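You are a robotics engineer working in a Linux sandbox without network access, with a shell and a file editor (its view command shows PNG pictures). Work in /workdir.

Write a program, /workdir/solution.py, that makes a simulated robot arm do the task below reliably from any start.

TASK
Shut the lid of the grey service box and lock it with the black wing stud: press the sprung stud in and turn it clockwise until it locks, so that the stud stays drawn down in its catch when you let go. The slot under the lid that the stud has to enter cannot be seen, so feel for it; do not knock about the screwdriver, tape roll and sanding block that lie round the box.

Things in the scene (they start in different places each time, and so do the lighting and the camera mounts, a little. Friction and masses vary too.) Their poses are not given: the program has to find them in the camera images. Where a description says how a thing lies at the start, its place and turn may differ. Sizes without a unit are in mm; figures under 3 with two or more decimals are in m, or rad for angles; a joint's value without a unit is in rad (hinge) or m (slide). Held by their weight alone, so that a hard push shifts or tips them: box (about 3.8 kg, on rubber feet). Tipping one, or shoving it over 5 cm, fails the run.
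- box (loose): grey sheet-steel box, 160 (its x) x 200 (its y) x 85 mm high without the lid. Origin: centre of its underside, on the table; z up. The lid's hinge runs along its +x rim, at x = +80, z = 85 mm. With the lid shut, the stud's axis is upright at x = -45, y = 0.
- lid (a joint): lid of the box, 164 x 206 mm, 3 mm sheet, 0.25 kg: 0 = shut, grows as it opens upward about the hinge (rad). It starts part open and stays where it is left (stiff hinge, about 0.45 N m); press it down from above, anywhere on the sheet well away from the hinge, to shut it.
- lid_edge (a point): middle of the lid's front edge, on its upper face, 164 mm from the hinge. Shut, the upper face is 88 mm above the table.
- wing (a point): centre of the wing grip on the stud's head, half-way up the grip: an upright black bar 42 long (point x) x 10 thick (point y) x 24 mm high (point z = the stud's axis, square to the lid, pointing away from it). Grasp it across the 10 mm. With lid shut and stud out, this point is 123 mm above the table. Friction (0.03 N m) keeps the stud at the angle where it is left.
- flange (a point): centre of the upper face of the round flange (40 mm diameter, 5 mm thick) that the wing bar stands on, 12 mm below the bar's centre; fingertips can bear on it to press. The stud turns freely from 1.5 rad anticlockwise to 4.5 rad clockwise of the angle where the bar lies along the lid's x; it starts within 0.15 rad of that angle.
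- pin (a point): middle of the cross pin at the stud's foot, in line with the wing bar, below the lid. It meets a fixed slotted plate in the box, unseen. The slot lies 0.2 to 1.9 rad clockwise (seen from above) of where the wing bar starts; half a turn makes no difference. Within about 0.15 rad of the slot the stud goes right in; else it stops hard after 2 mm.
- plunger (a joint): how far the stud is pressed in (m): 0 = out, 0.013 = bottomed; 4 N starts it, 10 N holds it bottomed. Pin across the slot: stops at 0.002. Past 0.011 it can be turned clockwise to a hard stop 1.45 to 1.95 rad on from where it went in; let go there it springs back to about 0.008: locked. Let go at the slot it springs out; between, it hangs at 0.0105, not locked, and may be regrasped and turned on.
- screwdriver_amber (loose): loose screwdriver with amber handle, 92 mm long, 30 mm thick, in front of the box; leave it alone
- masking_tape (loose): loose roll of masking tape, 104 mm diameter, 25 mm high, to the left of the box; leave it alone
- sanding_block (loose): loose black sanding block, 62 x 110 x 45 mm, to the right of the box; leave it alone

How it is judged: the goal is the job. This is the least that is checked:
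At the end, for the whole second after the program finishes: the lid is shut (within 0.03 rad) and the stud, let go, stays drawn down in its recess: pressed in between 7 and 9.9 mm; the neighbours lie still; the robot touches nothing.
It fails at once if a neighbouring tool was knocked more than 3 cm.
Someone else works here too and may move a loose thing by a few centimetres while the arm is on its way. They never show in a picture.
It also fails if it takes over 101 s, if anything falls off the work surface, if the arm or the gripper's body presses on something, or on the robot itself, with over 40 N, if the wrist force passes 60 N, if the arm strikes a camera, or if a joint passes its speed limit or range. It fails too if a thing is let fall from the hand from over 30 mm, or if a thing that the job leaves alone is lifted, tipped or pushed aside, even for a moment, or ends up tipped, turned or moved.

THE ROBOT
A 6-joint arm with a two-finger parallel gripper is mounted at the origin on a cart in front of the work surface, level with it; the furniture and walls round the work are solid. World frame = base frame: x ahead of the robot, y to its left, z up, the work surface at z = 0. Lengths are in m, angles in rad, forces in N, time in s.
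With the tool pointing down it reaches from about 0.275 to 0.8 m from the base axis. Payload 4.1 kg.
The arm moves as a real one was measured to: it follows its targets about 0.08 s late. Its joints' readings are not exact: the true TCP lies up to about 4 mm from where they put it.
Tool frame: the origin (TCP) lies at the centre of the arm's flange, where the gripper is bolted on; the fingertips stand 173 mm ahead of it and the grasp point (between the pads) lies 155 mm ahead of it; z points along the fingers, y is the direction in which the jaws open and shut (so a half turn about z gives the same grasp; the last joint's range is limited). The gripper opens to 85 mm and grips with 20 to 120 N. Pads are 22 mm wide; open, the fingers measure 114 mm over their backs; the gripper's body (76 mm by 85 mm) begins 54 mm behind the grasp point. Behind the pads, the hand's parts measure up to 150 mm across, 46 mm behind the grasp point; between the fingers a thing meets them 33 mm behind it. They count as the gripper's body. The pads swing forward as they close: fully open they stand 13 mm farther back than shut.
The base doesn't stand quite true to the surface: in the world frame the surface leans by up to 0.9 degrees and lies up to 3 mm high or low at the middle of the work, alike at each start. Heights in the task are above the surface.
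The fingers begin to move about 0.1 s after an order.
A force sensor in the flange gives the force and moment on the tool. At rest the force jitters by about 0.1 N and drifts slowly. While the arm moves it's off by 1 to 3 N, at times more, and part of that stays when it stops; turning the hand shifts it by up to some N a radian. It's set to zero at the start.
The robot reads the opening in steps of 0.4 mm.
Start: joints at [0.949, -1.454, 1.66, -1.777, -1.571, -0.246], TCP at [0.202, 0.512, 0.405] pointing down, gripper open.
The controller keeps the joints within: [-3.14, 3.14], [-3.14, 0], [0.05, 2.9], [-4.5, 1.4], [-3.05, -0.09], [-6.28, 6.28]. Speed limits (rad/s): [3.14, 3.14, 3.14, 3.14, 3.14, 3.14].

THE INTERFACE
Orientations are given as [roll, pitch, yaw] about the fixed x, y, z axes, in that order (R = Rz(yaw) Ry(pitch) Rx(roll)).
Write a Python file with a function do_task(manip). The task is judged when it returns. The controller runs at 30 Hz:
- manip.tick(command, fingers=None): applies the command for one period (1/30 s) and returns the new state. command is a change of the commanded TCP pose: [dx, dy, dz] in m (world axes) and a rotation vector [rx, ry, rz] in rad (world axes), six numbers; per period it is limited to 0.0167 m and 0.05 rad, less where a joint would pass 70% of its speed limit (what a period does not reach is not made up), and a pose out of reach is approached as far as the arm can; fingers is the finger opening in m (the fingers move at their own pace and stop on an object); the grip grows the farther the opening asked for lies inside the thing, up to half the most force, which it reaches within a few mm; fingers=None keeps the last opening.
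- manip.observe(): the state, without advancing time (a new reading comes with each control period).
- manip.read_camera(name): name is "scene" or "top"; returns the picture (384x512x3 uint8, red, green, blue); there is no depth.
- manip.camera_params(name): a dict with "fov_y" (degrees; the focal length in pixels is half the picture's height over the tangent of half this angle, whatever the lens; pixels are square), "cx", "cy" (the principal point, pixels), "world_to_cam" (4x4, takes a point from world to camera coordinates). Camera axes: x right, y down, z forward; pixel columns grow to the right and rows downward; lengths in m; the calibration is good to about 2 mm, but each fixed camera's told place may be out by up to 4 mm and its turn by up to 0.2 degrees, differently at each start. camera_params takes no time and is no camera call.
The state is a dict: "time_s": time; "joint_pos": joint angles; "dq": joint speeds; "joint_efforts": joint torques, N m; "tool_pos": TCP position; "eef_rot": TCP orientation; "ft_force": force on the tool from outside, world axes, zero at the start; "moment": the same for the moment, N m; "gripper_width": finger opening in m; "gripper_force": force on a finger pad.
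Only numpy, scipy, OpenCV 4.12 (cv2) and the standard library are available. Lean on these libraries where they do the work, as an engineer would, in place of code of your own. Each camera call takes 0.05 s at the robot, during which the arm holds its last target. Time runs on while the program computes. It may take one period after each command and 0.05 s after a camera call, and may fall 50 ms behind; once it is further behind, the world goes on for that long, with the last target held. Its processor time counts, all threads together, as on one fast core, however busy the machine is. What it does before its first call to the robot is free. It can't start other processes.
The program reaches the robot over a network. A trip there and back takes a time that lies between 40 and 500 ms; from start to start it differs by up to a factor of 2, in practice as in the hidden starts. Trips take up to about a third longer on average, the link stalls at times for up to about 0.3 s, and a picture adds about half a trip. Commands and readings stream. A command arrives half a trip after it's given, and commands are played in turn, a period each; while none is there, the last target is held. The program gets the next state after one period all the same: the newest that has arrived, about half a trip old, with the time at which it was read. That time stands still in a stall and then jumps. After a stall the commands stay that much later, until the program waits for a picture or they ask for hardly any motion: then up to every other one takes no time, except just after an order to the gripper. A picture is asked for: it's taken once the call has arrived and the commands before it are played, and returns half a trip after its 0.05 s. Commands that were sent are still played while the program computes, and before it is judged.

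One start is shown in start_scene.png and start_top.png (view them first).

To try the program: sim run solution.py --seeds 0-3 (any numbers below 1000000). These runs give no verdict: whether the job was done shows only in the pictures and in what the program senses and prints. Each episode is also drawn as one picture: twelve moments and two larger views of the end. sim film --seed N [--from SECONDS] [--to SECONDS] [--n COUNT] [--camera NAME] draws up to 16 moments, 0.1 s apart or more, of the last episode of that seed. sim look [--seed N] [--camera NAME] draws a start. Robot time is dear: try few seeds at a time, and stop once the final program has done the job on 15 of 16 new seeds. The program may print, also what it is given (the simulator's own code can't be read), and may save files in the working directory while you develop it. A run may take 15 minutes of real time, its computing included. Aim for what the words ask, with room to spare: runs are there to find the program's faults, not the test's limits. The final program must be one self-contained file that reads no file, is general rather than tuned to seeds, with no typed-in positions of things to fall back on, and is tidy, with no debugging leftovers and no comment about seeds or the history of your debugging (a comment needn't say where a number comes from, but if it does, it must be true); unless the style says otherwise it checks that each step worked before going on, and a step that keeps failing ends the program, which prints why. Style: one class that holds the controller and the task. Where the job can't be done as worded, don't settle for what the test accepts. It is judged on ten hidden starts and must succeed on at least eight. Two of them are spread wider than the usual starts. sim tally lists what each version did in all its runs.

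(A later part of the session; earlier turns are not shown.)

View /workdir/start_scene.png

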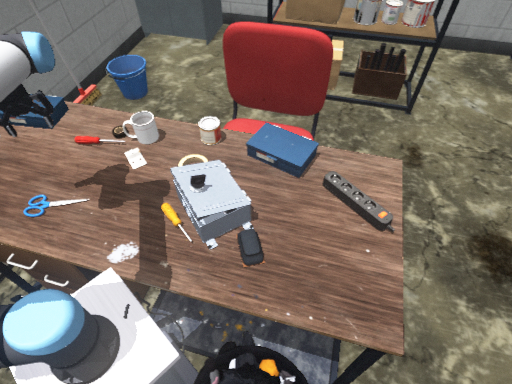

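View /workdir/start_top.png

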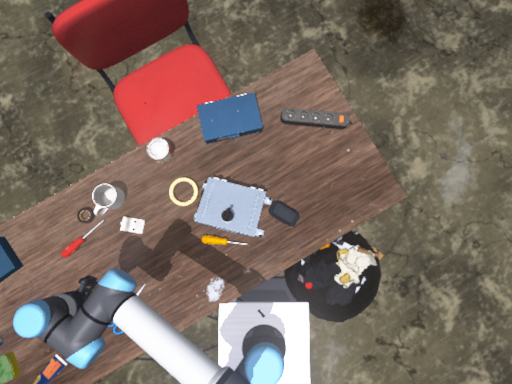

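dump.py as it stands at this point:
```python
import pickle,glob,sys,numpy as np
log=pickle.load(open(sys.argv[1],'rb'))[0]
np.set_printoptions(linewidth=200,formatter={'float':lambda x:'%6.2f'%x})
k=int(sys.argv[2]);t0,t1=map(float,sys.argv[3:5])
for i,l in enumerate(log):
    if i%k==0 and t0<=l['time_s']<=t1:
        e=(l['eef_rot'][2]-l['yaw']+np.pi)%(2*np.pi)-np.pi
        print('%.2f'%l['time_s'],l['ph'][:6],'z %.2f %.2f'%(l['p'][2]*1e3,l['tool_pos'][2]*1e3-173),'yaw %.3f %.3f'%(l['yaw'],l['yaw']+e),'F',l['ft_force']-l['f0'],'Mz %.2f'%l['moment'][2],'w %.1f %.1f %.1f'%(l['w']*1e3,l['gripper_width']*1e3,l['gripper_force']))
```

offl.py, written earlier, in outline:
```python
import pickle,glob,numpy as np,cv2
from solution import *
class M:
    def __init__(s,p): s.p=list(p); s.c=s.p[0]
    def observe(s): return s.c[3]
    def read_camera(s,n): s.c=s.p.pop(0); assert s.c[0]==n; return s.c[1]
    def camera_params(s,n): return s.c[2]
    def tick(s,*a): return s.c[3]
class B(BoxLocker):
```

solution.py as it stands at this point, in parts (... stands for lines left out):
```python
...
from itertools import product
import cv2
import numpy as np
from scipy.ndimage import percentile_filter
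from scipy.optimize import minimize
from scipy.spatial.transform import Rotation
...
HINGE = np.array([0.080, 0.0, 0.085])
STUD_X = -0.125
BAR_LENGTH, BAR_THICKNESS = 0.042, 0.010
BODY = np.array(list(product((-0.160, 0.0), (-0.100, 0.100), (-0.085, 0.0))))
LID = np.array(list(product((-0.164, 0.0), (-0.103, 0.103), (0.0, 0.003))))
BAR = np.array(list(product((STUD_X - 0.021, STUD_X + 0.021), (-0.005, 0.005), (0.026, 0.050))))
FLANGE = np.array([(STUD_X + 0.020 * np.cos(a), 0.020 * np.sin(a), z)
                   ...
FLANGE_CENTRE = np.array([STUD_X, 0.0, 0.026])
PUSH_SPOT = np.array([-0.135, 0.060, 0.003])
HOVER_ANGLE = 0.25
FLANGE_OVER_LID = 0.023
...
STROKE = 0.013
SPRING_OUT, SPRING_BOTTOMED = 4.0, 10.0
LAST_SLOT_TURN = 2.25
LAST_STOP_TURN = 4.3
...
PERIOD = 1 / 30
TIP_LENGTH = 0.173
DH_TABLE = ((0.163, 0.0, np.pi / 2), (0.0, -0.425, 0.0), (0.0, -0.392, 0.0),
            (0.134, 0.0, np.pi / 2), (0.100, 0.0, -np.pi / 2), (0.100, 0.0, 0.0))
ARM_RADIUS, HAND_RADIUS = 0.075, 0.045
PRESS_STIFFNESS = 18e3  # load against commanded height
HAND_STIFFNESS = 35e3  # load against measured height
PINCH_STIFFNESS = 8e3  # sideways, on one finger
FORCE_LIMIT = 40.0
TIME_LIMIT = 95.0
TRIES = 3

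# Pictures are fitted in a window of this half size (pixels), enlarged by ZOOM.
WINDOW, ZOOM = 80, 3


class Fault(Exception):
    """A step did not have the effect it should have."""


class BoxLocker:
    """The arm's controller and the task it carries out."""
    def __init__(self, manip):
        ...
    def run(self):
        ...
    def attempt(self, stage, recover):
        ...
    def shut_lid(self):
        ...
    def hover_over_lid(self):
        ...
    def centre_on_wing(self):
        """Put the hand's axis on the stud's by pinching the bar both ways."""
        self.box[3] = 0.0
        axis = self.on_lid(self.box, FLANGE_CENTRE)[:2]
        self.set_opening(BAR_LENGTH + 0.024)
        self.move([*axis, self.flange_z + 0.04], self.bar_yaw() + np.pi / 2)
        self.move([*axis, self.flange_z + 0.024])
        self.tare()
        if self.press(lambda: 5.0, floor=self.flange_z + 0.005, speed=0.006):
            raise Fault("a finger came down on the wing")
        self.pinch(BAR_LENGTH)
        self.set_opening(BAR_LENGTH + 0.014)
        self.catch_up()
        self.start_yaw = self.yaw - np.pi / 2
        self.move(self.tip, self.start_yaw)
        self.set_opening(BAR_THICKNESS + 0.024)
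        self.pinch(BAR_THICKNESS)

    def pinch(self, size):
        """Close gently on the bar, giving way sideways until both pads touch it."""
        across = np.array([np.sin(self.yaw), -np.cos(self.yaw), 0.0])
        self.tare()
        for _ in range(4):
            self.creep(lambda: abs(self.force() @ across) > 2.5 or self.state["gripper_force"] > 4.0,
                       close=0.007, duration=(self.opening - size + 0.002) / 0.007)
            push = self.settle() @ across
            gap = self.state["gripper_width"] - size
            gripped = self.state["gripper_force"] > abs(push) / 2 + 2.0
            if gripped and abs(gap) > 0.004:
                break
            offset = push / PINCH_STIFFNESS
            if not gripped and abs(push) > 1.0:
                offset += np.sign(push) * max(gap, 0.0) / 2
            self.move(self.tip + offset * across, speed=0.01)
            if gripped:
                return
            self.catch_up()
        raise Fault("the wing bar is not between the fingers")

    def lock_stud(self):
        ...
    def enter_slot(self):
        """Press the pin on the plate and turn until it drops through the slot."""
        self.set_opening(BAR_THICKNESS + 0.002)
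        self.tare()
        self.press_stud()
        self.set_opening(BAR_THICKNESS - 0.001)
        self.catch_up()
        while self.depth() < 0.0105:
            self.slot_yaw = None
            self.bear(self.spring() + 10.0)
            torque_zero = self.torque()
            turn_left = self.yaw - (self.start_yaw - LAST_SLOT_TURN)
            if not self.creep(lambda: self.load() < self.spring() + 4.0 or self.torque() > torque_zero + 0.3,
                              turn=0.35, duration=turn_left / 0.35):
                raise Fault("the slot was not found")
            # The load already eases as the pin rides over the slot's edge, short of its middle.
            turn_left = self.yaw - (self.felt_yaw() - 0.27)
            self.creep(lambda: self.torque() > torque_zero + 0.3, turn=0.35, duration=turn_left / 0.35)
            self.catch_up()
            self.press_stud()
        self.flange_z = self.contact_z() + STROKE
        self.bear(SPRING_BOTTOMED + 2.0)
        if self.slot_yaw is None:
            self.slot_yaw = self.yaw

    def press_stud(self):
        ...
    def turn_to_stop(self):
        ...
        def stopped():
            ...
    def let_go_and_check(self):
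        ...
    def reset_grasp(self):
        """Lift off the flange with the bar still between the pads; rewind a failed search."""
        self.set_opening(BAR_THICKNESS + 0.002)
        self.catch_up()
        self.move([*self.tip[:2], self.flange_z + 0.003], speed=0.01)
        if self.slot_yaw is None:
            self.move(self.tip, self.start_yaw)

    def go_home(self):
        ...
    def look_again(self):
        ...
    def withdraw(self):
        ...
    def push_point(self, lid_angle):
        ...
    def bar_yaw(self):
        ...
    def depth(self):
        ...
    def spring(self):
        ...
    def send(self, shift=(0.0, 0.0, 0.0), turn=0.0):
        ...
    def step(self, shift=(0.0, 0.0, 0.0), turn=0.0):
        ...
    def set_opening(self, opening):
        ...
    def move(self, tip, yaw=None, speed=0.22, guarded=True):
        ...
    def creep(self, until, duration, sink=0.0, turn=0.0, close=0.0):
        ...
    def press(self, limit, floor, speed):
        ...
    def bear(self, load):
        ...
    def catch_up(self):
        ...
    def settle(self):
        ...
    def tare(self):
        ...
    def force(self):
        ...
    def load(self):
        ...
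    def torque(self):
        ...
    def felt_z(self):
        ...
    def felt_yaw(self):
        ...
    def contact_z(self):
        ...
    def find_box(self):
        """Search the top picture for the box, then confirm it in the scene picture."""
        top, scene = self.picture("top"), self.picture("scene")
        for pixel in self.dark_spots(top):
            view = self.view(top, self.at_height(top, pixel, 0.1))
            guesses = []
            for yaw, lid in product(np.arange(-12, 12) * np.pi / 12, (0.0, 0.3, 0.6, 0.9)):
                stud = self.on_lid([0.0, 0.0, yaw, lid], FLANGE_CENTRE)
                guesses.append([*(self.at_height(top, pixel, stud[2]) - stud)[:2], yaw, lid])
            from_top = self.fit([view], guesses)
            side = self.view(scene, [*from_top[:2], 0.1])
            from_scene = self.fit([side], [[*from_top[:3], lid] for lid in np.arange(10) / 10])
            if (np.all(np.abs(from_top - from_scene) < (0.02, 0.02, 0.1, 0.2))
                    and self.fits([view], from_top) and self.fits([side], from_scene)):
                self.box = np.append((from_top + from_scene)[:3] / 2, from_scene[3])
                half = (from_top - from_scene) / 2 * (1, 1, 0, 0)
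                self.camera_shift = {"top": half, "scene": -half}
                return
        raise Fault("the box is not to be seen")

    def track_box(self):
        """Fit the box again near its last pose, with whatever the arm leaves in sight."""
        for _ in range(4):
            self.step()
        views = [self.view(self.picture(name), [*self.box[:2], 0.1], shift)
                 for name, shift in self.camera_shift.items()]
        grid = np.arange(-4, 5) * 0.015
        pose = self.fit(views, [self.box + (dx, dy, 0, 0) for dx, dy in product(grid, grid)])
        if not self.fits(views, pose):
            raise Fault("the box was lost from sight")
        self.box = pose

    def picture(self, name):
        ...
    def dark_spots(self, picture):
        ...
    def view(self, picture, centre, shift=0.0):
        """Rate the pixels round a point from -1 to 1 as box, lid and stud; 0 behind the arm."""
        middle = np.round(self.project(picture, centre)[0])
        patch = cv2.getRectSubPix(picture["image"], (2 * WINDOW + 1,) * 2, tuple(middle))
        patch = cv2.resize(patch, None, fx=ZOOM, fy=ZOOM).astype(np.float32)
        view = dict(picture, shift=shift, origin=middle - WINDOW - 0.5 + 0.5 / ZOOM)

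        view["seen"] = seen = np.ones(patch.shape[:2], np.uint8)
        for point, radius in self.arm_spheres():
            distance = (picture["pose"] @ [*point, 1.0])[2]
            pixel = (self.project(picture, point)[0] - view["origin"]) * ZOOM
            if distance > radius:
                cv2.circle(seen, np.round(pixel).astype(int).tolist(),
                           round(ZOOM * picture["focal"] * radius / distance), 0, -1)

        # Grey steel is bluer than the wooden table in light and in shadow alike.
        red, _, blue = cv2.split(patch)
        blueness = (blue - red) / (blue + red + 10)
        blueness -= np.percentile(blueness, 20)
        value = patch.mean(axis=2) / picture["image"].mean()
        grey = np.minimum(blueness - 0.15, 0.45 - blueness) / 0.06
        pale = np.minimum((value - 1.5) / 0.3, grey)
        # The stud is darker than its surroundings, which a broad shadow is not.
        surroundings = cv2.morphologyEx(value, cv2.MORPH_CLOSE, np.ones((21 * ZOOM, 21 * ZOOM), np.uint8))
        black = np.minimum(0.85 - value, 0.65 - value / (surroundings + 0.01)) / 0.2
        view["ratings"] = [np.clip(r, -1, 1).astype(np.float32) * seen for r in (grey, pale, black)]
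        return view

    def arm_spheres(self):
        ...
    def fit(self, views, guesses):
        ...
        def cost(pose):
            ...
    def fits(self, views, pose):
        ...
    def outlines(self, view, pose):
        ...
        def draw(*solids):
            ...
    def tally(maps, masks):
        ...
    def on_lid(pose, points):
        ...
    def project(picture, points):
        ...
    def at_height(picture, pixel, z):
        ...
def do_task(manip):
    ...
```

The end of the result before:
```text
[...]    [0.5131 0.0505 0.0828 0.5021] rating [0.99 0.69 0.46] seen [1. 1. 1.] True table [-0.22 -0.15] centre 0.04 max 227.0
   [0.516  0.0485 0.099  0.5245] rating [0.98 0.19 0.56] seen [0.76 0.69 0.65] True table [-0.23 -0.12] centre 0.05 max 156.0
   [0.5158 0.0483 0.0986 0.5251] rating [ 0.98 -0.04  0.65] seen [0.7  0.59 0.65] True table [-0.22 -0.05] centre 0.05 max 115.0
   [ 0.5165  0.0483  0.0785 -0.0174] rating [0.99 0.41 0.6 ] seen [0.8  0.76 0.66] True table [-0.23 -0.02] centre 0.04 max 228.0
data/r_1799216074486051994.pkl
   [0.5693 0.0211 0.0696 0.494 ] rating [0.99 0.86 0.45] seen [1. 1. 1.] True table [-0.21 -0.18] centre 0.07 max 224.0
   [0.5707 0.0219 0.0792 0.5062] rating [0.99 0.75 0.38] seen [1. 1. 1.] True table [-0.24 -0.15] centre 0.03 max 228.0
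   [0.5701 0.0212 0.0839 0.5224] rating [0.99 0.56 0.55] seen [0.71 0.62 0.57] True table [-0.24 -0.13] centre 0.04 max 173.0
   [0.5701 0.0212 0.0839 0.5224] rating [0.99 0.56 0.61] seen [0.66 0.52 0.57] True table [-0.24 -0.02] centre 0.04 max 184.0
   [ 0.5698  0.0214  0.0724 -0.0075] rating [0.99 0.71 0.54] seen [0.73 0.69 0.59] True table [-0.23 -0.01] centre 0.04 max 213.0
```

```bash
cd /workdir; sed -i 's/np.minimum(blueness - 0.15, 0.45 - blueness) \/ 0.06/np.minimum(blueness - 0.13, 0.45 - blueness) \/ 0.05/' solution.py; cat solution.py devtail.py > dev.py; time sim run dev.py --seeds 10-15
```

```text
seed 10: ran (69.11 s, 1.48 s of it while the program computed)
  peaks (forces smoothed over 0.04 s; joint_speed as a share of its limit): {'wrist_N': 22.37, 'joint_speed': 0.37}
  printed:
      0.6 find_box         peak  0.0 (array([ 0.5698, -0.1108, -0.5293,  0.2481]), array([-0.001 , -0.0005, -0.    ,  0.    ]))
      5.2 track_box        peak  1.2 [ 0.5696 -0.1112 -0.5219  0.2475]
      7.3 track_box        peak  0.9 [ 0.5696 -0.1112 -0.5219  0.2475]
     16.9 track_box        peak  1.6 [ 0.5693 -0.1111 -0.5218  0.0031]
     16.9 shut_lid         peak 22.4 lid z 0.0889
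     28.6 pinch            peak  7.1 moved 0.8 mm
     38.0 pinch            peak  8.4 moved 4.5 mm
     38.0 centre_on_wing   peak  8.4 
     42.9 press_stud       peak 18.5 depth 2.3 turn 0.00
     55.1 press_stud       peak 18.1 depth 13.1 turn 1.51
     55.7 enter_slot       peak 18.5 
     61.8 turn_to_stop     peak 14.6 turn 3.31 from slot 1.81 Mz -0.15..0.24
     65.6 let_go_and_check peak 15.1 leaves at 8.4
     67.7 withdraw         peak  6.2 
    Done: the lid is shut and the stud is locked.
    data/r_1799216404526652089.pkl
seed 11: ran (65.71 s, 1.43 s of it while the program computed)
  peaks (forces smoothed over 0.04 s; joint_speed as a share of its limit): {'wrist_N': 25.8, 'joint_speed': 0.37}
  printed:
      0.6 find_box         peak  0.0 (array([ 0.5368, -0.0877, -0.1739,  0.437 ]), array([-0.0005,  0.    , -0.    ,  0.    ]))
      4.8 track_box        peak  0.3 [ 0.537  -0.088  -0.1719  0.4355]
      6.9 track_box        peak  1.2 [ 0.537  -0.088  -0.1729  0.4383]
     17.2 track_box        peak  1.4 [ 0.5368 -0.0884 -0.1715  0.017 ]
     17.2 shut_lid         peak 25.2 lid z 0.0884
     30.2 pinch            peak  8.5 moved 4.8 mm
     38.0 pinch            peak  4.4 moved 0.3 mm
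     38.0 centre_on_wing   peak  8.5 
     42.7 press_stud       peak 20.9 depth 2.1 turn -0.00
     51.3 press_stud       peak 26.4 depth 12.8 turn 0.60
     51.9 enter_slot       peak 26.4 
     58.1 turn_to_stop     peak 16.3 turn 2.37 from slot 1.78 Mz 0.01..0.41
     61.9 let_go_and_check peak 14.5 leaves at 8.5
     64.1 withdraw         peak  6.1 
    Done: the lid is shut and the stud is locked.
    data/r_1799216413676960657.pkl
seed 12: ran (65.46 s, 1.56 s of it while the program computed)
  peaks (forces smoothed over 0.04 s; joint_speed as a share of its limit): {'wrist_N': 26.68, 'joint_speed': 0.37}
  printed:
      0.6 find_box         peak  0.0 (array([0.522 , 0.0925, 0.0942, 0.3496]), array([ 0.0003,  0.0021, -0.    , -0.    ]))
      4.2 track_box        peak  1.6 [0.5223 0.0925 0.0959 0.3488]
      6.3 track_box        peak  1.5 [0.5223 0.0925 0.0959 0.3488]
     16.3 track_box        peak  0.9 [ 0.5222  0.0928  0.0897 -0.0131]
     16.3 shut_lid         peak 22.6 lid z 0.0885
     27.3 pinch            peak  6.2 moved 0.6 mm
     36.3 pinch            peak  6.9 moved 3.3 mm
     36.3 centre_on_wing   peak  6.9 
     41.1 press_stud       peak 18.8 depth 2.0 turn -0.00
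     51.8 press_stud       peak 26.4 depth 12.7 turn 1.35
     52.3 enter_slot       peak 26.4 
     58.3 turn_to_stop     peak 16.1 turn 3.15 from slot 1.80 Mz 0.10..0.53
     62.0 let_go_and_check peak 16.1 leaves at 8.6
     63.9 withdraw         peak  4.8 
    Done: the lid is shut and the stud is locked.
    data/r_1799216400512027024.pkl
seed 13: ran (64.98 s, 1.08 s of it while the program computed)
  peaks (forces smoothed over 0.04 s; joint_speed as a share of its limit): {'wrist_N': 27.82, 'joint_speed': 0.37}
  printed:
      0.6 find_box         peak  0.0 (array([0.4947, 0.0745, 0.028 , 0.3701]), array([ 0.0016, -0.001 , -0.    , -0.    ]))
      3.9 track_box        peak  2.2 [0.4953 0.0742 0.0345 0.3706]
      6.0 track_box        peak  1.7 [0.4952 0.0742 0.0347 0.3705]
     16.4 track_box        peak  0.9 [ 0.4959  0.0743  0.0285 -0.0139]
     16.4 shut_lid         peak 27.5 lid z 0.0883
     28.3 pinch            peak  8.1 moved 0.9 mm
     37.6 pinch            peak  5.4 moved 3.0 mm
     37.6 centre_on_wing   peak  8.1 
     42.6 press_stud       peak 23.1 depth 2.3 turn -0.00
     51.1 press_stud       peak 27.3 depth 12.8 turn 0.58
     51.7 enter_slot       peak 27.4 
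     57.7 turn_to_stop     peak 19.5 turn 2.36 from slot 1.78 Mz -0.21..0.19
     61.5 let_go_and_check peak 19.4 leaves at 8.6
     63.5 withdraw         peak  8.5 
    Done: the lid is shut and the stud is locked.
    data/r_1799216405403770509.pkl
seed 14: ran (69.07 s, 1.66 s of it while the program computed)
  peaks (forces smoothed over 0.04 s; joint_speed as a share of its limit): {'wrist_N': 20.82, 'joint_speed': 0.37}
  printed:
      0.7 find_box         peak  0.0 (array([ 0.5998, -0.0265, -0.0146,  0.5036]), array([-0.001 ,  0.0006, -0.    ,  0.    ]))
      5.2 track_box        peak  1.0 [ 0.5992 -0.0273 -0.0027  0.5179]
      7.4 track_box        peak  1.2 [ 0.5994 -0.0272 -0.0016  0.5178]
     18.3 track_box        peak  0.8 [ 0.5992 -0.0273 -0.0092 -0.0025]
     18.3 shut_lid         peak 20.8 lid z 0.0888
     30.0 pinch            peak  4.9 moved 0.4 mm
     39.7 pinch            peak  6.3 moved 6.4 mm
     39.7 centre_on_wing   peak  6.3 
     44.5 press_stud       peak 19.3 depth 2.0 turn -0.00
     54.8 press_stud       peak 20.5 depth 12.8 turn 1.09
     55.4 enter_slot       peak 20.6 
     61.6 turn_to_stop     peak 15.1 turn 2.89 from slot 1.80 Mz 0.04..0.51
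     65.5 let_go_and_check peak 12.1 leaves at 8.4
     67.6 withdraw         peak  2.0 
    Done: the lid is shut and the stud is locked.
    data/r_1799216531249013578.pkl
seed 15: ran (63.26 s, 1.58 s of it while the program computed)
  peaks (forces smoothed over 0.04 s; joint_speed as a share of its limit): {'wrist_N': 23.81, 'joint_speed': 0.37}
  printed:
      0.5 find_box         peak  0.0 (array([ 0.5678, -0.0068, -0.2341,  0.3294]), array([-0.0006,  0.0018, -0.    ,  0.    ]))
      4.4 track_box        peak  1.5 [ 0.5675 -0.0074 -0.2271  0.3265]
      6.6 track_box        peak  1.7 [ 0.5675 -0.0076 -0.2345  0.3305]
     16.3 track_box        peak  1.2 [ 0.5673 -0.0072 -0.2331 -0.0021]
     16.3 shut_lid         peak 23.8 lid z 0.0888
     27.0 pinch            peak  5.4 moved 0.6 mm
     35.9 pinch            peak  4.6 moved 2.6 mm
     35.9 centre_on_wing   peak  5.4 
     40.5 press_stud       peak 17.4 depth 2.1 turn -0.00
     49.9 press_stud       peak 22.5 depth 12.9 turn 0.97
     50.5 enter_slot       peak 22.5 
     56.4 turn_to_stop     peak 15.3 turn 2.75 from slot 1.78 Mz -0.12..0.35
     60.0 let_go_and_check peak 12.3 leaves at 8.5
     61.9 withdraw         peak  6.6 
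    Done: the lid is shut and the stud is locked.
    data/r_1799216541215524879.pkl
seed 10 drawn, picture: /workdir/pics/film_16_10.png
seed 11 drawn, picture: /workdir/pics/film_16_11.png
seed 12 drawn, picture: /workdir/pics/film_16_12.png
seed 13 drawn, picture: /workdir/pics/film_16_13.png
seed 14 drawn, picture: /workdir/pics/film_16_14.png
seed 15 drawn, picture: /workdir/pics/film_16_15.png
6 run

real	5m8.768s
user	0m0.026s
sys	0m0.022s
```

View /workdir/pics/film_16_10.png

```bash
cd /workdir; cat > an.py <<'E'
import pickle,sys,numpy as np
from solution import *
np.set_printoptions(precision=1,suppress=True,linewidth=200)
for f in sys.argv[1:]:
    log,pics,fits=pickle.load(open(f,'rb'))
    pose=fits[-1][1].copy(); pose[3]=0
    e=[l for l in log if l['ph']=='turn_to_stop'][0]
    L=[l for l in log if l['ph']=='let_go_and_check']
    fe=L[-1]['ft_force'][2]
    # last settled readings
    zs=sorted({round(l['p'][2],6) for l in L},key=lambda z:-sum(abs(l['p'][2]-z)<1e-6 for l in L))[:3]
    out=[(round((l['fz']-l['tool_pos'][2]+.173)*1e3,1),round(l['ft_force'][2]-fe,1)) for z in sorted(zs) for l in [[l for l in L if abs(l['p'][2]-z)<1e-6][-1]]]
    print(f[-8:],'touch-vision',(e['p'][:2]-BoxLocker.on_lid(pose,FLANGE_CENTRE)[:2])*1e3,'flange',round(e['fz']*1e3,1),[tuple(map(float,o)) for o in out],'maxMz %.2f'%max(l['moment'][2]-e['moment'][2] for l in log if l['ph'] in('turn_to_stop','let_go_and_check')))
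E
python3 an.py $(ls data/r_* | tail -9); python3 dump.py data/r_1799216531249013578.pkl 5 18 40 | cut -c1-110 | awk 'NR%2==0'
```

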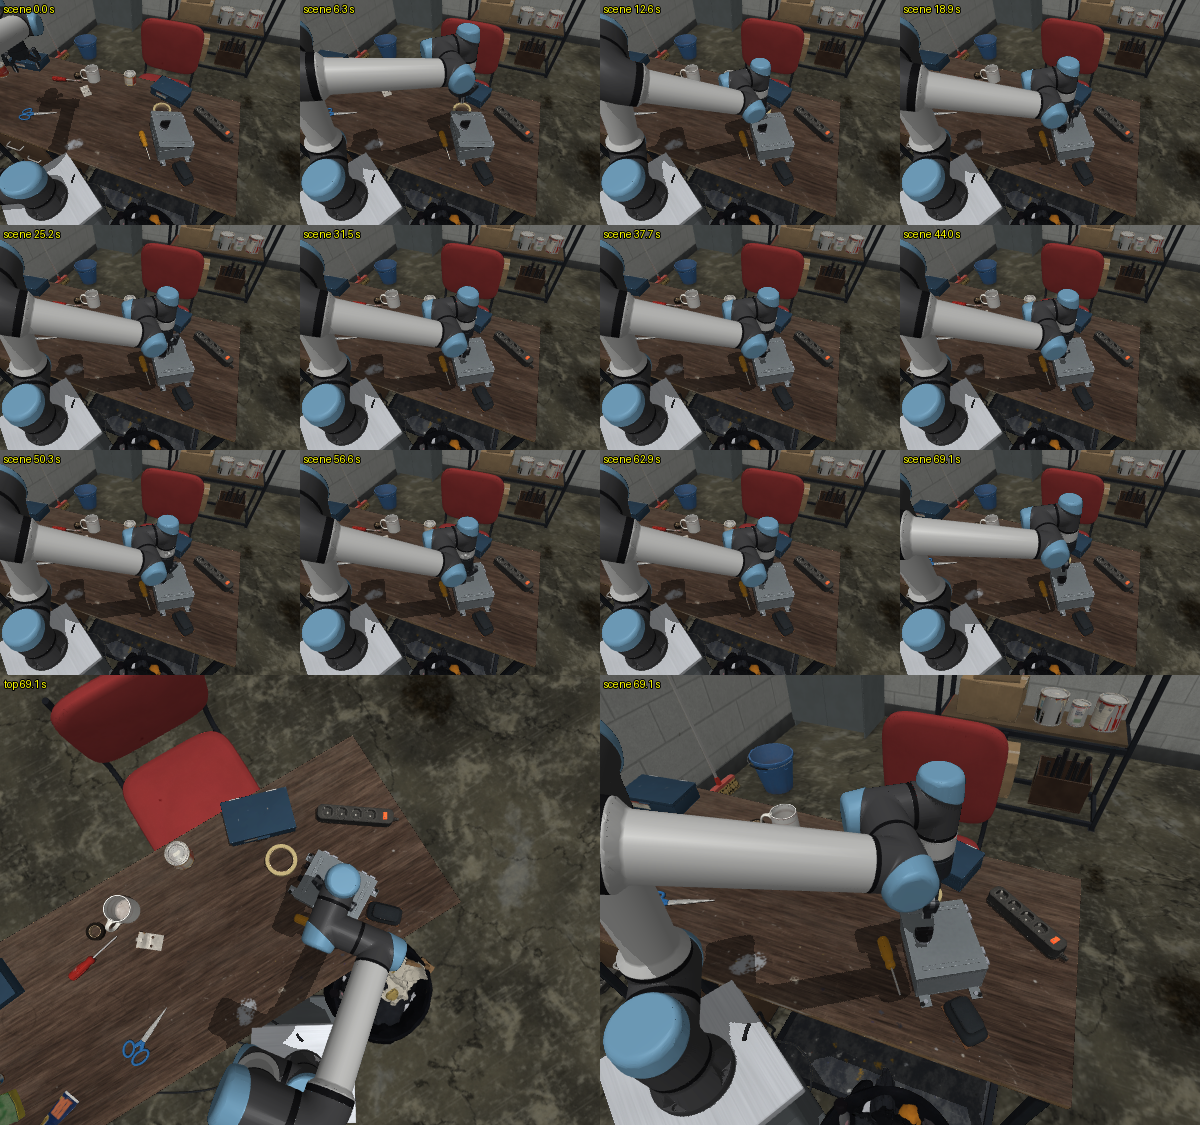

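```text
5891.pkl touch-vision [-1.7 -1.3] flange 111.2 [(12.6, 12.4), (8.7, 5.5), (6.3, 0.0)] maxMz 0.48
0621.pkl touch-vision [-1.6 -4.3] flange 110.9 [(12.9, 11.6), (8.8, 5.5), (6.3, 0.0)] maxMz 0.52
1994.pkl touch-vision [ 3.1 -2.9] flange 111.0 [(12.5, 13.6), (8.6, 6.0), (6.3, 0.0)] maxMz 0.76
7024.pkl touch-vision [-0.3 -3.3] flange 111.7 [(13.4, 15.1), (8.9, 6.7), (6.6, 0.0)] maxMz 0.56
2089.pkl touch-vision [-1.5 -4.3] flange 111.7 [(13.4, 11.1), (8.6, 6.9), (6.6, 0.0)] maxMz 0.52
0509.pkl touch-vision [-0.8 -3. ] flange 111.5 [(13.5, 17.7), (9.0, 6.7), (6.6, 0.0)] maxMz 0.49
0657.pkl touch-vision [ 4.7 -0.5] flange 111.6 [(13.4, 11.4), (8.9, 6.5), (6.6, 0.0)] maxMz 0.50
3578.pkl touch-vision [ 0.3 -6.4] flange 112.1 [(13.4, 11.7), (8.7, 6.5), (6.7, 0.0)] maxMz 0.56
4879.pkl touch-vision [-0.  -2.7] flange 111.9 [(13.4, 11.2), (8.8, 6.4), (6.6, 0.0)] maxMz 0.58
18.69 centre z 165.86 171.83 yaw 1.566 1.568 F [ -0.21   0.08  -0.43] Mz 0.01 w 66.0 0.0 0.0
19.02 centre z 152.39 164.32 yaw 1.562 1.566 F [ -0.02  -0.06  -0.20] Mz -0.00 w 66.0 35.9 0.0
19.37 centre z 137.37 151.94 yaw 1.562 1.561 F [  0.09  -0.59   0.07] Mz -0.02 w 66.0 66.1 0.0
20.10 centre z 135.85 135.85 yaw 1.562 1.562 F [  0.02  -0.10  -0.09] Mz -0.00 w 66.0 66.1 0.0
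20.43 centre z 134.05 135.58 yaw 1.562 1.562 F [ -0.05  -0.10   0.00] Mz 0.01 w 66.0 66.1 0.0
20.76 centre z 132.45 134.00 yaw 1.562 1.562 F [  0.03   0.27   0.17] Mz -0.01 w 66.0 66.1 0.0
21.10 centre z 131.05 132.44 yaw 1.562 1.562 F [  0.33   0.16   0.34] Mz -0.01 w 66.0 66.1 0.0
21.43 centre z 129.45 130.85 yaw 1.562 1.562 F [  0.24   0.17   0.39] Mz 0.01 w 66.0 66.1 0.0
21.75 centre z 128.05 129.39 yaw 1.562 1.562 F [  0.51   0.48   0.20] Mz -0.00 w 66.0 66.1 0.0
22.10 centre z 126.45 127.85 yaw 1.562 1.562 F [ -0.08   0.05   0.28] Mz -0.00 w 66.0 66.1 0.0
22.43 centre z 124.85 126.29 yaw 1.562 1.562 F [ -0.03   0.21   0.01] Mz 0.00 w 66.0 66.1 0.0
22.76 centre z 123.25 124.78 yaw 1.562 1.562 F [  0.32   0.05  -0.09] Mz -0.01 w 66.0 66.1 0.0
23.10 centre z 121.85 123.23 yaw 1.562 1.562 F [  0.07   0.20   0.53] Mz 0.00 w 66.0 66.1 0.0
23.43 centre z 120.45 121.72 yaw 1.562 1.562 F [ -0.36  -0.10   0.15] Mz -0.01 w 66.0 66.1 0.0
23.77 centre z 118.85 120.35 yaw 1.562 1.562 F [  0.21  -0.14  -0.02] Mz 0.00 w 66.0 66.1 0.0
24.10 centre z 117.25 118.84 yaw 1.562 1.562 F [  0.10   0.06   0.18] Mz 0.00 w 66.0 66.1 0.0
24.82 centre z 116.85 116.83 yaw 1.562 1.562 F [ -0.02  -0.14  -0.01] Mz -0.00 w 66.0 66.1 0.0
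25.52 pinch z 116.85 116.84 yaw 1.562 1.562 F [  0.02  -0.14   0.04] Mz -0.00 w 66.0 66.1 0.0
25.86 pinch z 116.85 116.81 yaw 1.562 1.562 F [ -0.08   0.12   0.10] Mz 0.01 w 63.7 66.1 0.0
26.22 pinch z 116.85 116.86 yaw 1.562 1.562 F [  0.17  -0.07  -0.11] Mz 0.01 w 61.3 63.8 0.0
26.55 pinch z 116.85 116.83 yaw 1.562 1.562 F [ -0.12  -0.08   0.16] Mz 0.00 w 59.0 61.5 0.0
26.88 pinch z 116.85 116.86 yaw 1.562 1.562 F [  0.12  -0.16   0.03] Mz -0.00 w 56.7 59.2 0.0
27.22 pinch z 116.85 116.82 yaw 1.562 1.562 F [ -0.04  -0.10   0.09] Mz -0.00 w 54.3 56.9 0.0
27.55 pinch z 116.85 116.81 yaw 1.562 1.562 F [  0.14   0.07   0.12] Mz 0.00 w 52.0 54.2 0.0
27.88 pinch z 116.85 116.85 yaw 1.562 1.562 F [ -0.14   0.00   0.10] Mz 0.00 w 49.7 52.0 0.0
28.21 pinch z 116.85 116.79 yaw 1.562 1.562 F [ -0.16  -0.01   0.03] Mz 0.01 w 47.3 49.7 0.0
28.55 pinch z 116.85 116.85 yaw 1.562 1.562 F [ -0.07   0.01   0.24] Mz -0.00 w 45.0 47.4 0.0
28.88 pinch z 116.85 116.79 yaw 1.562 1.562 F [  0.05  -0.11   0.02] Mz 0.00 w 42.7 45.1 0.0
29.22 pinch z 116.85 117.08 yaw 1.562 1.562 F [  3.62   0.00   1.21] Mz 0.01 w 40.6 42.8 1.7
29.99 pinch z 116.85 117.30 yaw 1.562 1.562 F [  3.52   0.40   3.25] Mz -0.01 w 40.6 41.3 29.6
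30.73 centre z 116.85 116.85 yaw 1.527 1.562 F [ -0.12  -0.05   0.11] Mz -0.00 w 56.0 56.2 0.0
31.05 centre z 116.85 116.83 yaw 1.325 1.525 F [ -0.33  -0.15   0.62] Mz 0.00 w 56.0 56.2 0.0
31.40 centre z 116.85 116.85 yaw 0.989 1.310 F [ -0.33   0.32   0.08] Mz -0.01 w 56.0 56.2 0.0
31.73 centre z 116.85 116.84 yaw 0.601 0.970 F [ -0.11   0.59   0.09] Mz -0.01 w 56.0 56.2 0.0
32.07 centre z 116.85 116.83 yaw 0.256 0.584 F [ -0.90   0.12  -0.66] Mz -0.01 w 56.0 56.2 0.0
32.40 centre z 116.85 116.82 yaw 0.038 0.244 F [ -0.92   1.57   0.22] Mz -0.01 w 56.0 56.2 0.0
32.72 pinch z 116.85 116.87 yaw -0.009 0.040 F [ -0.61   1.15  -0.15] Mz 0.00 w 34.0 56.2 0.0
33.50 pinch z 116.85 116.84 yaw -0.009 -0.009 F [  0.21   0.14   0.01] Mz -0.00 w 32.8 34.0 0.0
33.83 pinch z 116.85 116.86 yaw -0.009 -0.009 F [  0.16  -0.07   0.17] Mz -0.00 w 30.5 32.9 0.0
34.17 pinch z 116.85 116.81 yaw -0.009 -0.009 F [ -0.10  -0.02   0.09] Mz -0.00 w 28.2 30.6 0.0
34.50 pinch z 116.85 116.82 yaw -0.009 -0.009 F [ -0.02  -0.02  -0.03] Mz 0.00 w 25.8 28.3 0.0
34.83 pinch z 116.85 116.85 yaw -0.009 -0.009 F [  0.02   0.20  -0.07] Mz 0.00 w 23.5 26.4 0.0
35.17 pinch z 116.85 116.86 yaw -0.009 -0.009 F [ -0.20  -1.63   0.40] Mz -0.01 w 21.2 24.1 0.8
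35.97 pinch z 116.85 117.06 yaw -0.009 -0.010 F [  1.84  -5.79   0.53] Mz -0.02 w 20.5 20.6 2.8
36.30 pinch z 116.85 117.05 yaw -0.009 -0.010 F [  2.02  -5.28   0.33] Mz -0.01 w 20.5 20.6 2.8
36.63 pinch z 116.85 116.82 yaw -0.009 -0.009 F [  0.00   0.04   0.02] Mz 0.01 w 20.5 20.6 0.0
37.38 pinch z 116.85 116.86 yaw -0.009 -0.009 F [  0.13   0.15   0.07] Mz -0.00 w 19.1 20.6 0.0
37.71 pinch z 116.85 116.82 yaw -0.009 -0.009 F [  0.09   0.33  -0.06] Mz -0.00 w 16.7 19.1 0.0
38.03 pinch z 116.85 116.84 yaw -0.009 -0.009 F [  0.20   0.43  -0.13] Mz -0.00 w 14.4 16.8 0.0
38.38 pinch z 116.85 116.80 yaw -0.009 -0.009 F [  0.18   0.40  -0.12] Mz -0.00 w 12.1 14.5 0.0
38.71 pinch z 116.85 116.85 yaw -0.009 -0.009 F [  0.44   0.32   0.12] Mz 0.00 w 9.7 12.2 0.0
39.05 pinch z 116.85 116.88 yaw -0.009 -0.009 F [ -0.14  -2.77  -0.30] Mz -0.03 w 8.1 9.9 5.9
39.77 enter_ z 116.85 116.96 yaw -0.009 -0.010 F [ -0.46  -2.39   1.11] Mz -0.03 w 12.0 9.2 42.2
```

```bash
cd /workdir; cat > moved.py <<'E'
import pickle,glob,numpy as np,cv2
T=[]
for f in sorted(glob.glob('data/r_*')):
    log,pics,fits=pickle.load(open(f,'rb'))
    sc=[p[1] for p in pics if p[0]=='scene']
    a,b=[cv2.cvtColor(x,cv2.COLOR_RGB2GRAY) for x in(sc[0],sc[-1])]
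    T.append(np.dstack([a,b,b])[130:310,110:380])
while len(T)%3: T.append(T[0]*0)
cv2.imwrite('z.png',cv2.resize(np.vstack([np.hstack(T[i:i+3]) for i in range(0,len(T),3)]),None,fx=2,fy=2))
E
python3 moved.py
cat > offl2.py <<'E'
from offl import *
rng=np.random.default_rng(0); errs=[]
for f in sorted(glob.glob('data/r_*')):
    log,pics,fits=pickle.load(open(f,'rb'))
    pairs=[pics[i-1:i+1] for i,p in enumerate(pics) if p[0]=='scene']
    b=BoxLocker(M(pairs[0])); b.find_box(); p0=b.box.copy()
    for i,p in enumerate(pairs[1:]):
      for k in range(4):
        t=p0.copy()
        if i==len(pairs)-2: t[3]=0
        a=rng.uniform(0,6.3); r=rng.uniform(.02,.065)
        b.box=t+[r*np.cos(a),r*np.sin(a),rng.uniform(-.3,.3),0]; b.manip=M(p)
        try: b.track_box(); e=np.abs(b.box-t); errs.append(e)
        except Fault: print('lost',f,i); continue
        if e[:2].max()>.003 or e[2]>.04 or e[3]>.05: print(f,i,b.box-t)
print(len(errs),np.max(errs,0),np.median(errs,0))
E
python3 offl2.py
```

View /workdir/z.png

```text
data/r_1799216531249013578.pkl 1 [-0.0004  0.0003  0.0019  0.1586]
108 [0.0012 0.0011 0.0221 0.1586] [0.0004 0.0003 0.0055 0.0056]
```

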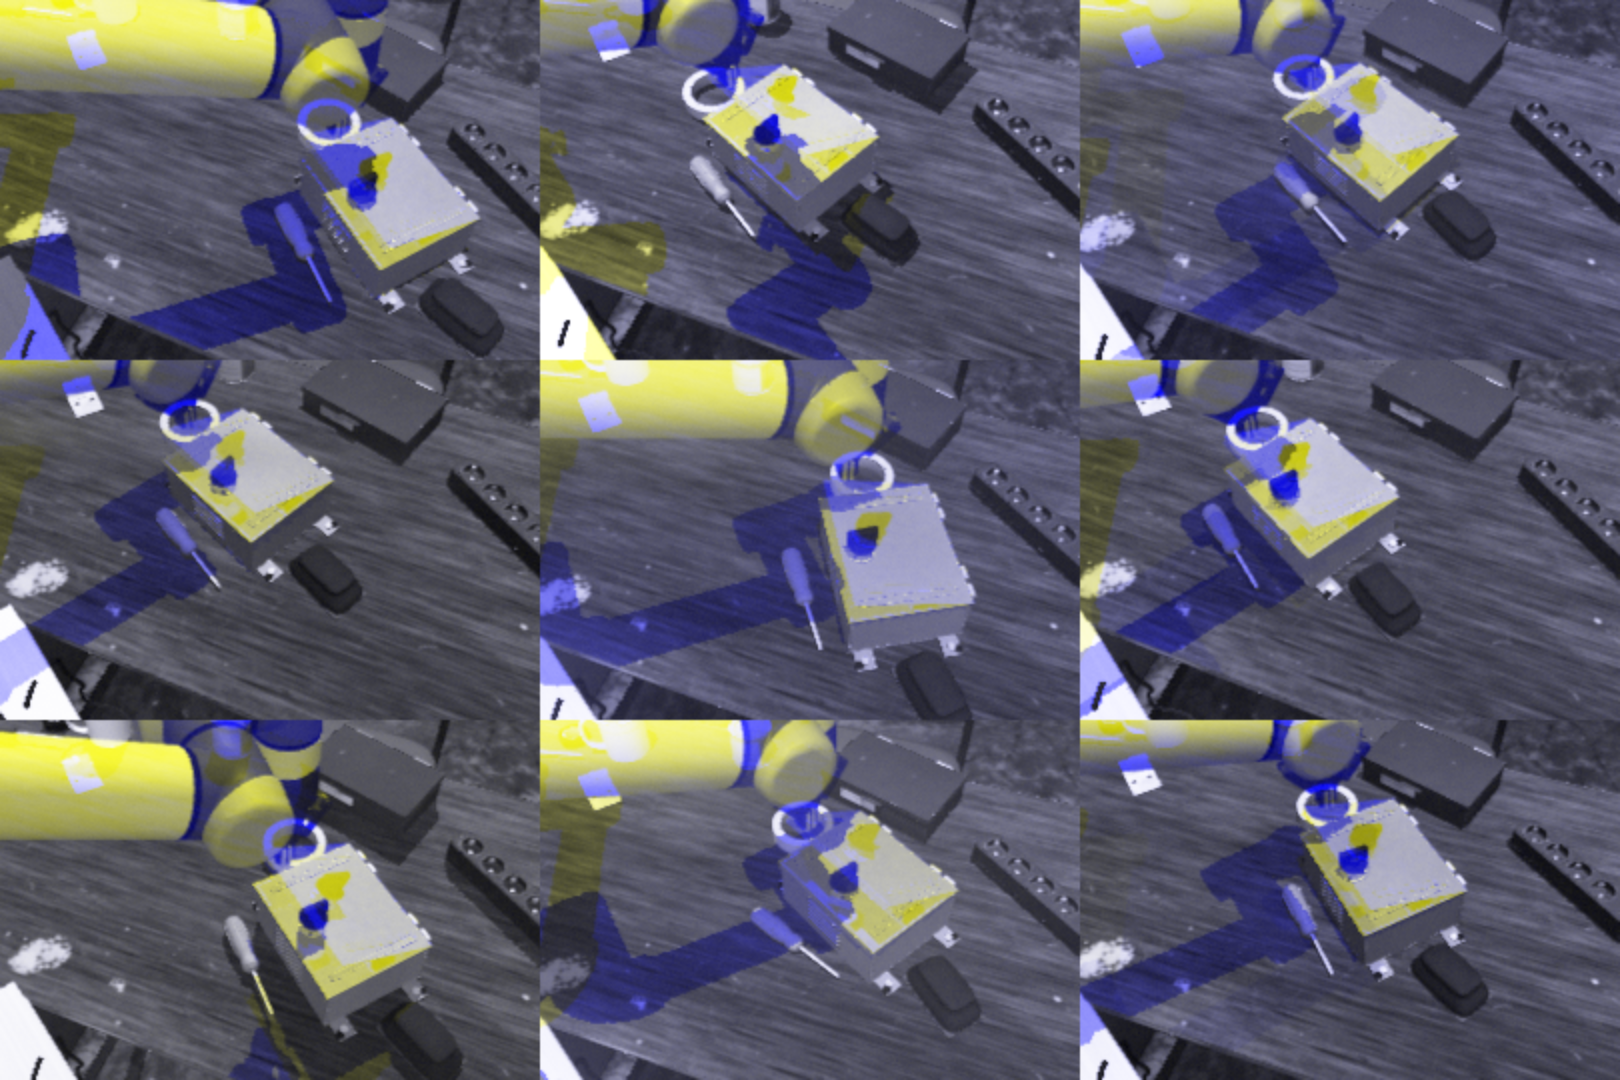

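```bash
cd /workdir; python3 - <<'E'
s=open('solution.py').read()
def rep(a,b):
    global s
    assert s.count(a)==1,a
    s=s.replace(a,b)
rep('''product(grid, grid)])
''','''product(grid, grid)])
        pose = self.fit(views, [pose] + [[*pose[:3], lid] for lid in LID_ANGLES])
''')
rep("for lid in np.arange(10) / 10])","for lid in LID_ANGLES])")
rep('''WINDOW, ZOOM = 80, 3
''','''WINDOW, ZOOM = 80, 3
LID_ANGLES = np.arange(0.0, 1.1, 0.05)
''')
open('solution.py','w').write(s)
E
python3 offl2.py
cat > injA.py <<'E'

_B=BoxLocker
class BoxLocker(_B):
    n=0;k=0
    def find_box(s):
        super().find_box(); s.box=s.box+[.03,-.035,.15,0]
    def track_box(s):
        super().track_box(); s.n+=1
        if s.n==1: s.box=s.box+[-.02,-.035,-.1,0]
    def turn_to_stop(s):
        s.k+=1
        if s.k==1: s.creep(lambda:False,turn=.5,duration=2.2); s.catch_up()
        else: _B.turn_to_stop(s)
E
cat > injB.py <<'E'

_B=BoxLocker
class BoxLocker(_B):
    k=0
    def shut_lid(s):
        _B.shut_lid(s); s.box=s.box+[.025*np.cos(s.box[2]),.025*np.sin(s.box[2]),0,0]
    def lock_stud(s):
        global LAST_SLOT_TURN
        s.k+=1; LAST_SLOT_TURN=.4 if s.k==1 else 2.25
        _B.lock_stud(s)
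E
cat > injC.py <<'E'

_B=BoxLocker
class BoxLocker(_B):
    def shut_lid(s):
        _B.shut_lid(s); s.box=s.box+[.005,.007,0.03,0]
E
for x in A B C; do cat solution.py inj$x.py devtail.py > dev$x.py; done
sim run devA.py --seeds 11; sim run devB.py --seeds 12; sim run devC.py --seeds 14
```

```text
108 [0.0011 0.0012 0.0221 0.03  ] [0.0004 0.0003 0.0062 0.0078]
seed 11: ran (84.55 s, 2.14 s of it while the program computed)
  peaks (forces smoothed over 0.04 s; joint_speed as a share of its limit): {'wrist_N': 25.94, 'joint_speed': 0.37}
  printed:
      0.6 find_box         peak  0.0 (array([ 0.5668, -0.1227, -0.0237,  0.4345]), array([-0.0005,  0.    , -0.    ,  0.    ]))
      5.1 track_box        peak  1.2 [ 0.5169 -0.1228 -0.272   0.4376]
      7.3 track_box        peak  0.8 [ 0.5365 -0.0875 -0.1712  0.4443]
     10.1 track_box        peak  1.2 [ 0.5369 -0.0878 -0.1716  0.4367]
     20.8 track_box        peak  0.8 [ 0.5368 -0.0884 -0.1696  0.0151]
     20.8 shut_lid         peak 22.0 lid z 0.0884
     33.9 pinch            peak  8.1 moved 4.7 mm
     41.6 pinch            peak  4.2 moved 0.4 mm
     41.6 centre_on_wing   peak  8.1 
     46.5 press_stud       peak 22.6 depth 2.2 turn -0.00
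     55.3 press_stud       peak 26.4 depth 12.8 turn 0.62
     55.9 enter_slot       peak 26.6 
     58.6 turn_to_stop     peak 17.0 turn 1.72 from slot 1.10 Mz 0.03..0.07
     62.3 let_go_and_check peak 15.8 leaves at 10.9
    Trying again: the stud does not rest in its catch.
     72.3 press_stud       peak 25.3 depth 13.1 turn 1.72
     73.5 enter_slot       peak 25.4 
     77.1 turn_to_stop     peak 16.2 turn 2.37 from slot 1.76 Mz 0.01..0.40
     80.9 let_go_and_check peak 16.2 leaves at 8.5
     83.0 withdraw         peak  2.6 
    Done: the lid is shut and the stud is locked.
    data/r_1799216986484586540.pkl
seed 11 drawn, picture: /workdir/pics/film_17_11.png
1 run
seed 12: ran (81.94 s, 2.08 s of it while the program computed)
  peaks (forces smoothed over 0.04 s; joint_speed as a share of its limit): {'wrist_N': 24.39, 'joint_speed': 0.37}
  printed:
      0.6 find_box         peak  0.0 (array([0.522 , 0.0925, 0.0942, 0.3496]), array([ 0.0003,  0.0021, -0.    , -0.    ]))
      3.7 track_box        peak  2.7 [0.5221 0.0925 0.0976 0.3492]
      6.0 track_box        peak  0.9 [0.5221 0.0924 0.0971 0.3502]
     15.9 track_box        peak  1.5 [ 0.5224  0.0926  0.0936 -0.011 ]
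     15.9 shut_lid         peak 23.9 lid z 0.0885
     20.8 centre_on_wing   peak 17.6 
    Trying again: a finger came down on the wing.
     22.8 withdraw         peak 17.6 
     24.2 track_box        peak  1.5 [ 0.5222  0.0922  0.0955 -0.01  ]
     35.8 pinch            peak  5.8 moved 0.6 mm
     44.9 pinch            peak  5.8 moved 2.4 mm
     44.9 centre_on_wing   peak  5.9 
     49.6 press_stud       peak 22.6 depth 2.1 turn -0.00
     51.8 enter_slot       peak 22.7 
    Trying again: the slot was not found.
     57.3 press_stud       peak 20.2 depth 2.1 turn 0.00
     67.9 press_stud       peak 24.1 depth 12.8 turn 1.35
     68.5 enter_slot       peak 24.2 
     74.8 turn_to_stop     peak 18.8 turn 3.15 from slot 1.79 Mz 0.07..0.52
     78.5 let_go_and_check peak 18.5 leaves at 8.5
     80.5 withdraw         peak  4.7 
    Done: the lid is shut and the stud is locked.
    data/r_1799217138240753573.pkl
seed 12 drawn, picture: /workdir/pics/film_18_12.png
1 run
seed 14: ran (98.59 s, 2.54 s of it while the program computed)
  peaks (forces smoothed over 0.04 s; joint_speed as a share of its limit): {'wrist_N': 21.19, 'joint_speed': 0.37}
  printed:
      0.7 find_box         peak  0.0 (array([ 0.5998, -0.0265, -0.0146,  0.5036]), array([-0.001 ,  0.0006, -0.    ,  0.    ]))
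      5.2 track_box        peak  1.0 [ 0.5992 -0.0273 -0.0027  0.5179]
      7.4 track_box        peak  1.2 [ 0.5994 -0.0272 -0.0016  0.5178]
     18.4 track_box        peak  1.0 [ 0.5993 -0.0275 -0.0163 -0.0033]
     18.4 shut_lid         peak 20.8 lid z 0.0888
     31.9 pinch            peak  8.8 moved 4.4 mm
     45.0 pinch            peak  8.0 moved 0.8 mm
     45.0 centre_on_wing   peak  8.8 
    Trying again: the wing bar is not between the fingers.
     47.0 withdraw         peak  5.4 
     50.0 track_box        peak  3.2 [ 0.5998 -0.0273 -0.0177 -0.0132]
     62.2 pinch            peak  3.5 moved 0.0 mm
     71.9 pinch            peak  8.0 moved 6.7 mm
     71.9 centre_on_wing   peak  8.0 
     76.7 press_stud       peak 19.2 depth 2.0 turn -0.00
     87.3 press_stud       peak 21.0 depth 12.8 turn 1.07
     87.9 enter_slot       peak 21.1 
     94.0 turn_to_stop     peak 15.2 turn 2.86 from slot 1.79 Mz 0.04..0.44
     95.0 let_go_and_check peak 12.8 leaves at 13.5
     97.1 withdraw         peak  8.0 
    Gave up: out of time.
    data/r_1799217303709937218.pkl
seed 14 drawn, picture: /workdir/pics/film_19_14.png
1 run
```

```bash
cd /workdir; python3 - <<'E'
s=open('solution.py').read()
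def rep(a,b):
    global s
    assert s.count(a)==1,a
    s=s.replace(a,b)
rep("self.set_opening(BAR_THICKNESS + 0.024)","self.set_opening(BAR_THICKNESS + 0.032)")
rep("close=0.007, duration=(self.opening - size + 0.002) / 0.007)","close=0.008, duration=(self.opening - size + 0.002) / 0.008)")
rep("self.felt_yaw() - 0.27","self.felt_yaw() - 0.25")
rep("""        if self.slot_yaw is None:
            self.move(self.tip, self.start_yaw)""","""        if self.slot_yaw is None:
            self.move(self.tip, self.start_yaw + 0.4)""")
rep("TIME_LIMIT = 95.0","TIME_LIMIT = 96.0")
open('solution.py','w').write(s)
E
cat > injD.py <<'E'

_B=BoxLocker
class BoxLocker(_B):
    def lock_stud(s):
        s.set_opening(.009); s.move(s.tip,s.start_yaw-.62); s.set_opening(.012); s.tare()
        s.move([*s.tip[:2],s.flange_z+.0005]); s.set_opening(.009)
        s.move([*s.tip[:2],s.flange_z-.007],speed=.005); s.catch_up(); t0=s.torque()
        s.creep(lambda:s.torque()>t0+.12,turn=.2,duration=2); a=s.felt_yaw()
        s.move(s.tip,a+.15); s.catch_up()
        s.creep(lambda:s.torque()<t0-.12,turn=-0.0,duration=0)
        for _ in range(70):
            if s.torque()<t0-.12: break
            s.step(turn=.2/30)
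        b=s.felt_yaw(); c=(a+b)/2; print('walls',s.start_yaw-a,s.start_yaw-b,'centre',s.start_yaw-c)
        for d in (.18,.22,.27):
            s.move(s.tip,c); s.move([*s.tip[:2],s.flange_z+.001],speed=.015); s.move(s.tip,c+d)
            s.enter_slot(); print('d',d,'ends past centre',c-s.yaw)
        s.turn_to_stop(); s.let_go_and_check()
E
cat solution.py injD.py devtail.py > devD.py; cat solution.py injC.py devtail.py > devC.py; sim run devD.py --seeds 11; sim run devC.py --seeds 14
```

```text
seed 11: ran (95.22 s, 2.0 s of it while the program computed)
  peaks (forces smoothed over 0.04 s; joint_speed as a share of its limit): {'wrist_N': 26.21, 'joint_speed': 0.37}
  printed:
      0.6 find_box         peak  0.0 (array([ 0.5368, -0.0877, -0.1737,  0.4345]), array([-0.0005,  0.    , -0.    ,  0.    ]))
      5.0 track_box        peak  1.4 [ 0.537  -0.088  -0.1713  0.4343]
      7.3 track_box        peak  2.0 [ 0.5371 -0.088  -0.1715  0.4371]
     18.1 track_box        peak  1.3 [ 0.5369 -0.0876 -0.1705  0.0097]
     18.1 shut_lid         peak 23.5 lid z 0.0884
     30.8 pinch            peak  8.8 moved 4.8 mm
     39.1 pinch            peak  4.2 moved 0.2 mm
     39.1 centre_on_wing   peak  8.8 
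    walls 0.8075139287376267 0.4293579718534979 centre 0.6184359502955623
     55.5 press_stud       peak 26.6 depth 12.9 turn 0.44
     56.6 enter_slot       peak 26.6 
    d 0.18 ends past centre -0.17999999999999994
     62.0 press_stud       peak 14.3 depth 4.3 turn 0.40
     68.8 press_stud       peak 25.9 depth 12.9 turn 0.68
     69.4 enter_slot       peak 25.9 
    d 0.22 ends past centre 0.060000000000001164
     74.4 press_stud       peak 17.1 depth 3.3 turn 0.35
     81.7 press_stud       peak 23.4 depth 13.0 turn 0.66
     82.3 enter_slot       peak 23.4 
    d 0.27 ends past centre 0.04500000000000115
     88.0 turn_to_stop     peak 15.1 turn 2.37 from slot 1.71 Mz 0.01..0.43
     91.7 let_go_and_check peak 13.0 leaves at 8.5
     93.8 withdraw         peak  5.2 
    Done: the lid is shut and the stud is locked.
    data/r_1799217545306194371.pkl
seed 11 drawn, picture: /workdir/pics/film_20_11.png
1 run
seed 14: ran (71.98 s, 2.37 s of it while the program computed)
  peaks (forces smoothed over 0.04 s; joint_speed as a share of its limit): {'wrist_N': 22.01, 'joint_speed': 0.37}
  printed:
      0.7 find_box         peak  0.0 (array([ 0.5998, -0.0265, -0.0146,  0.5036]), array([-0.001 ,  0.0006, -0.    ,  0.    ]))
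      5.2 track_box        peak  1.0 [ 0.5992 -0.0273 -0.0027  0.5179]
      7.4 track_box        peak  1.2 [ 0.5994 -0.0272 -0.0016  0.5178]
     18.8 track_box        peak  1.2 [ 0.5993 -0.0274 -0.0148 -0.0041]
     18.8 shut_lid         peak 20.8 lid z 0.0889
     31.9 pinch            peak  9.1 moved 4.5 mm
     42.7 pinch            peak  5.2 moved 12.2 mm
     42.7 centre_on_wing   peak  9.1 
     47.6 press_stud       peak 20.2 depth 2.1 turn -0.00
     57.7 press_stud       peak 22.0 depth 12.8 turn 1.10
     58.4 enter_slot       peak 22.0 
     64.5 turn_to_stop     peak 16.8 turn 2.89 from slot 1.80 Mz 0.04..0.42
     68.4 let_go_and_check peak 16.6 leaves at 8.5
     70.5 withdraw         peak  2.2 
    Done: the lid is shut and the stud is locked.
    data/r_1799217672717519026.pkl
seed 14 drawn, picture: /workdir/pics/film_21_14.png
1 run
```

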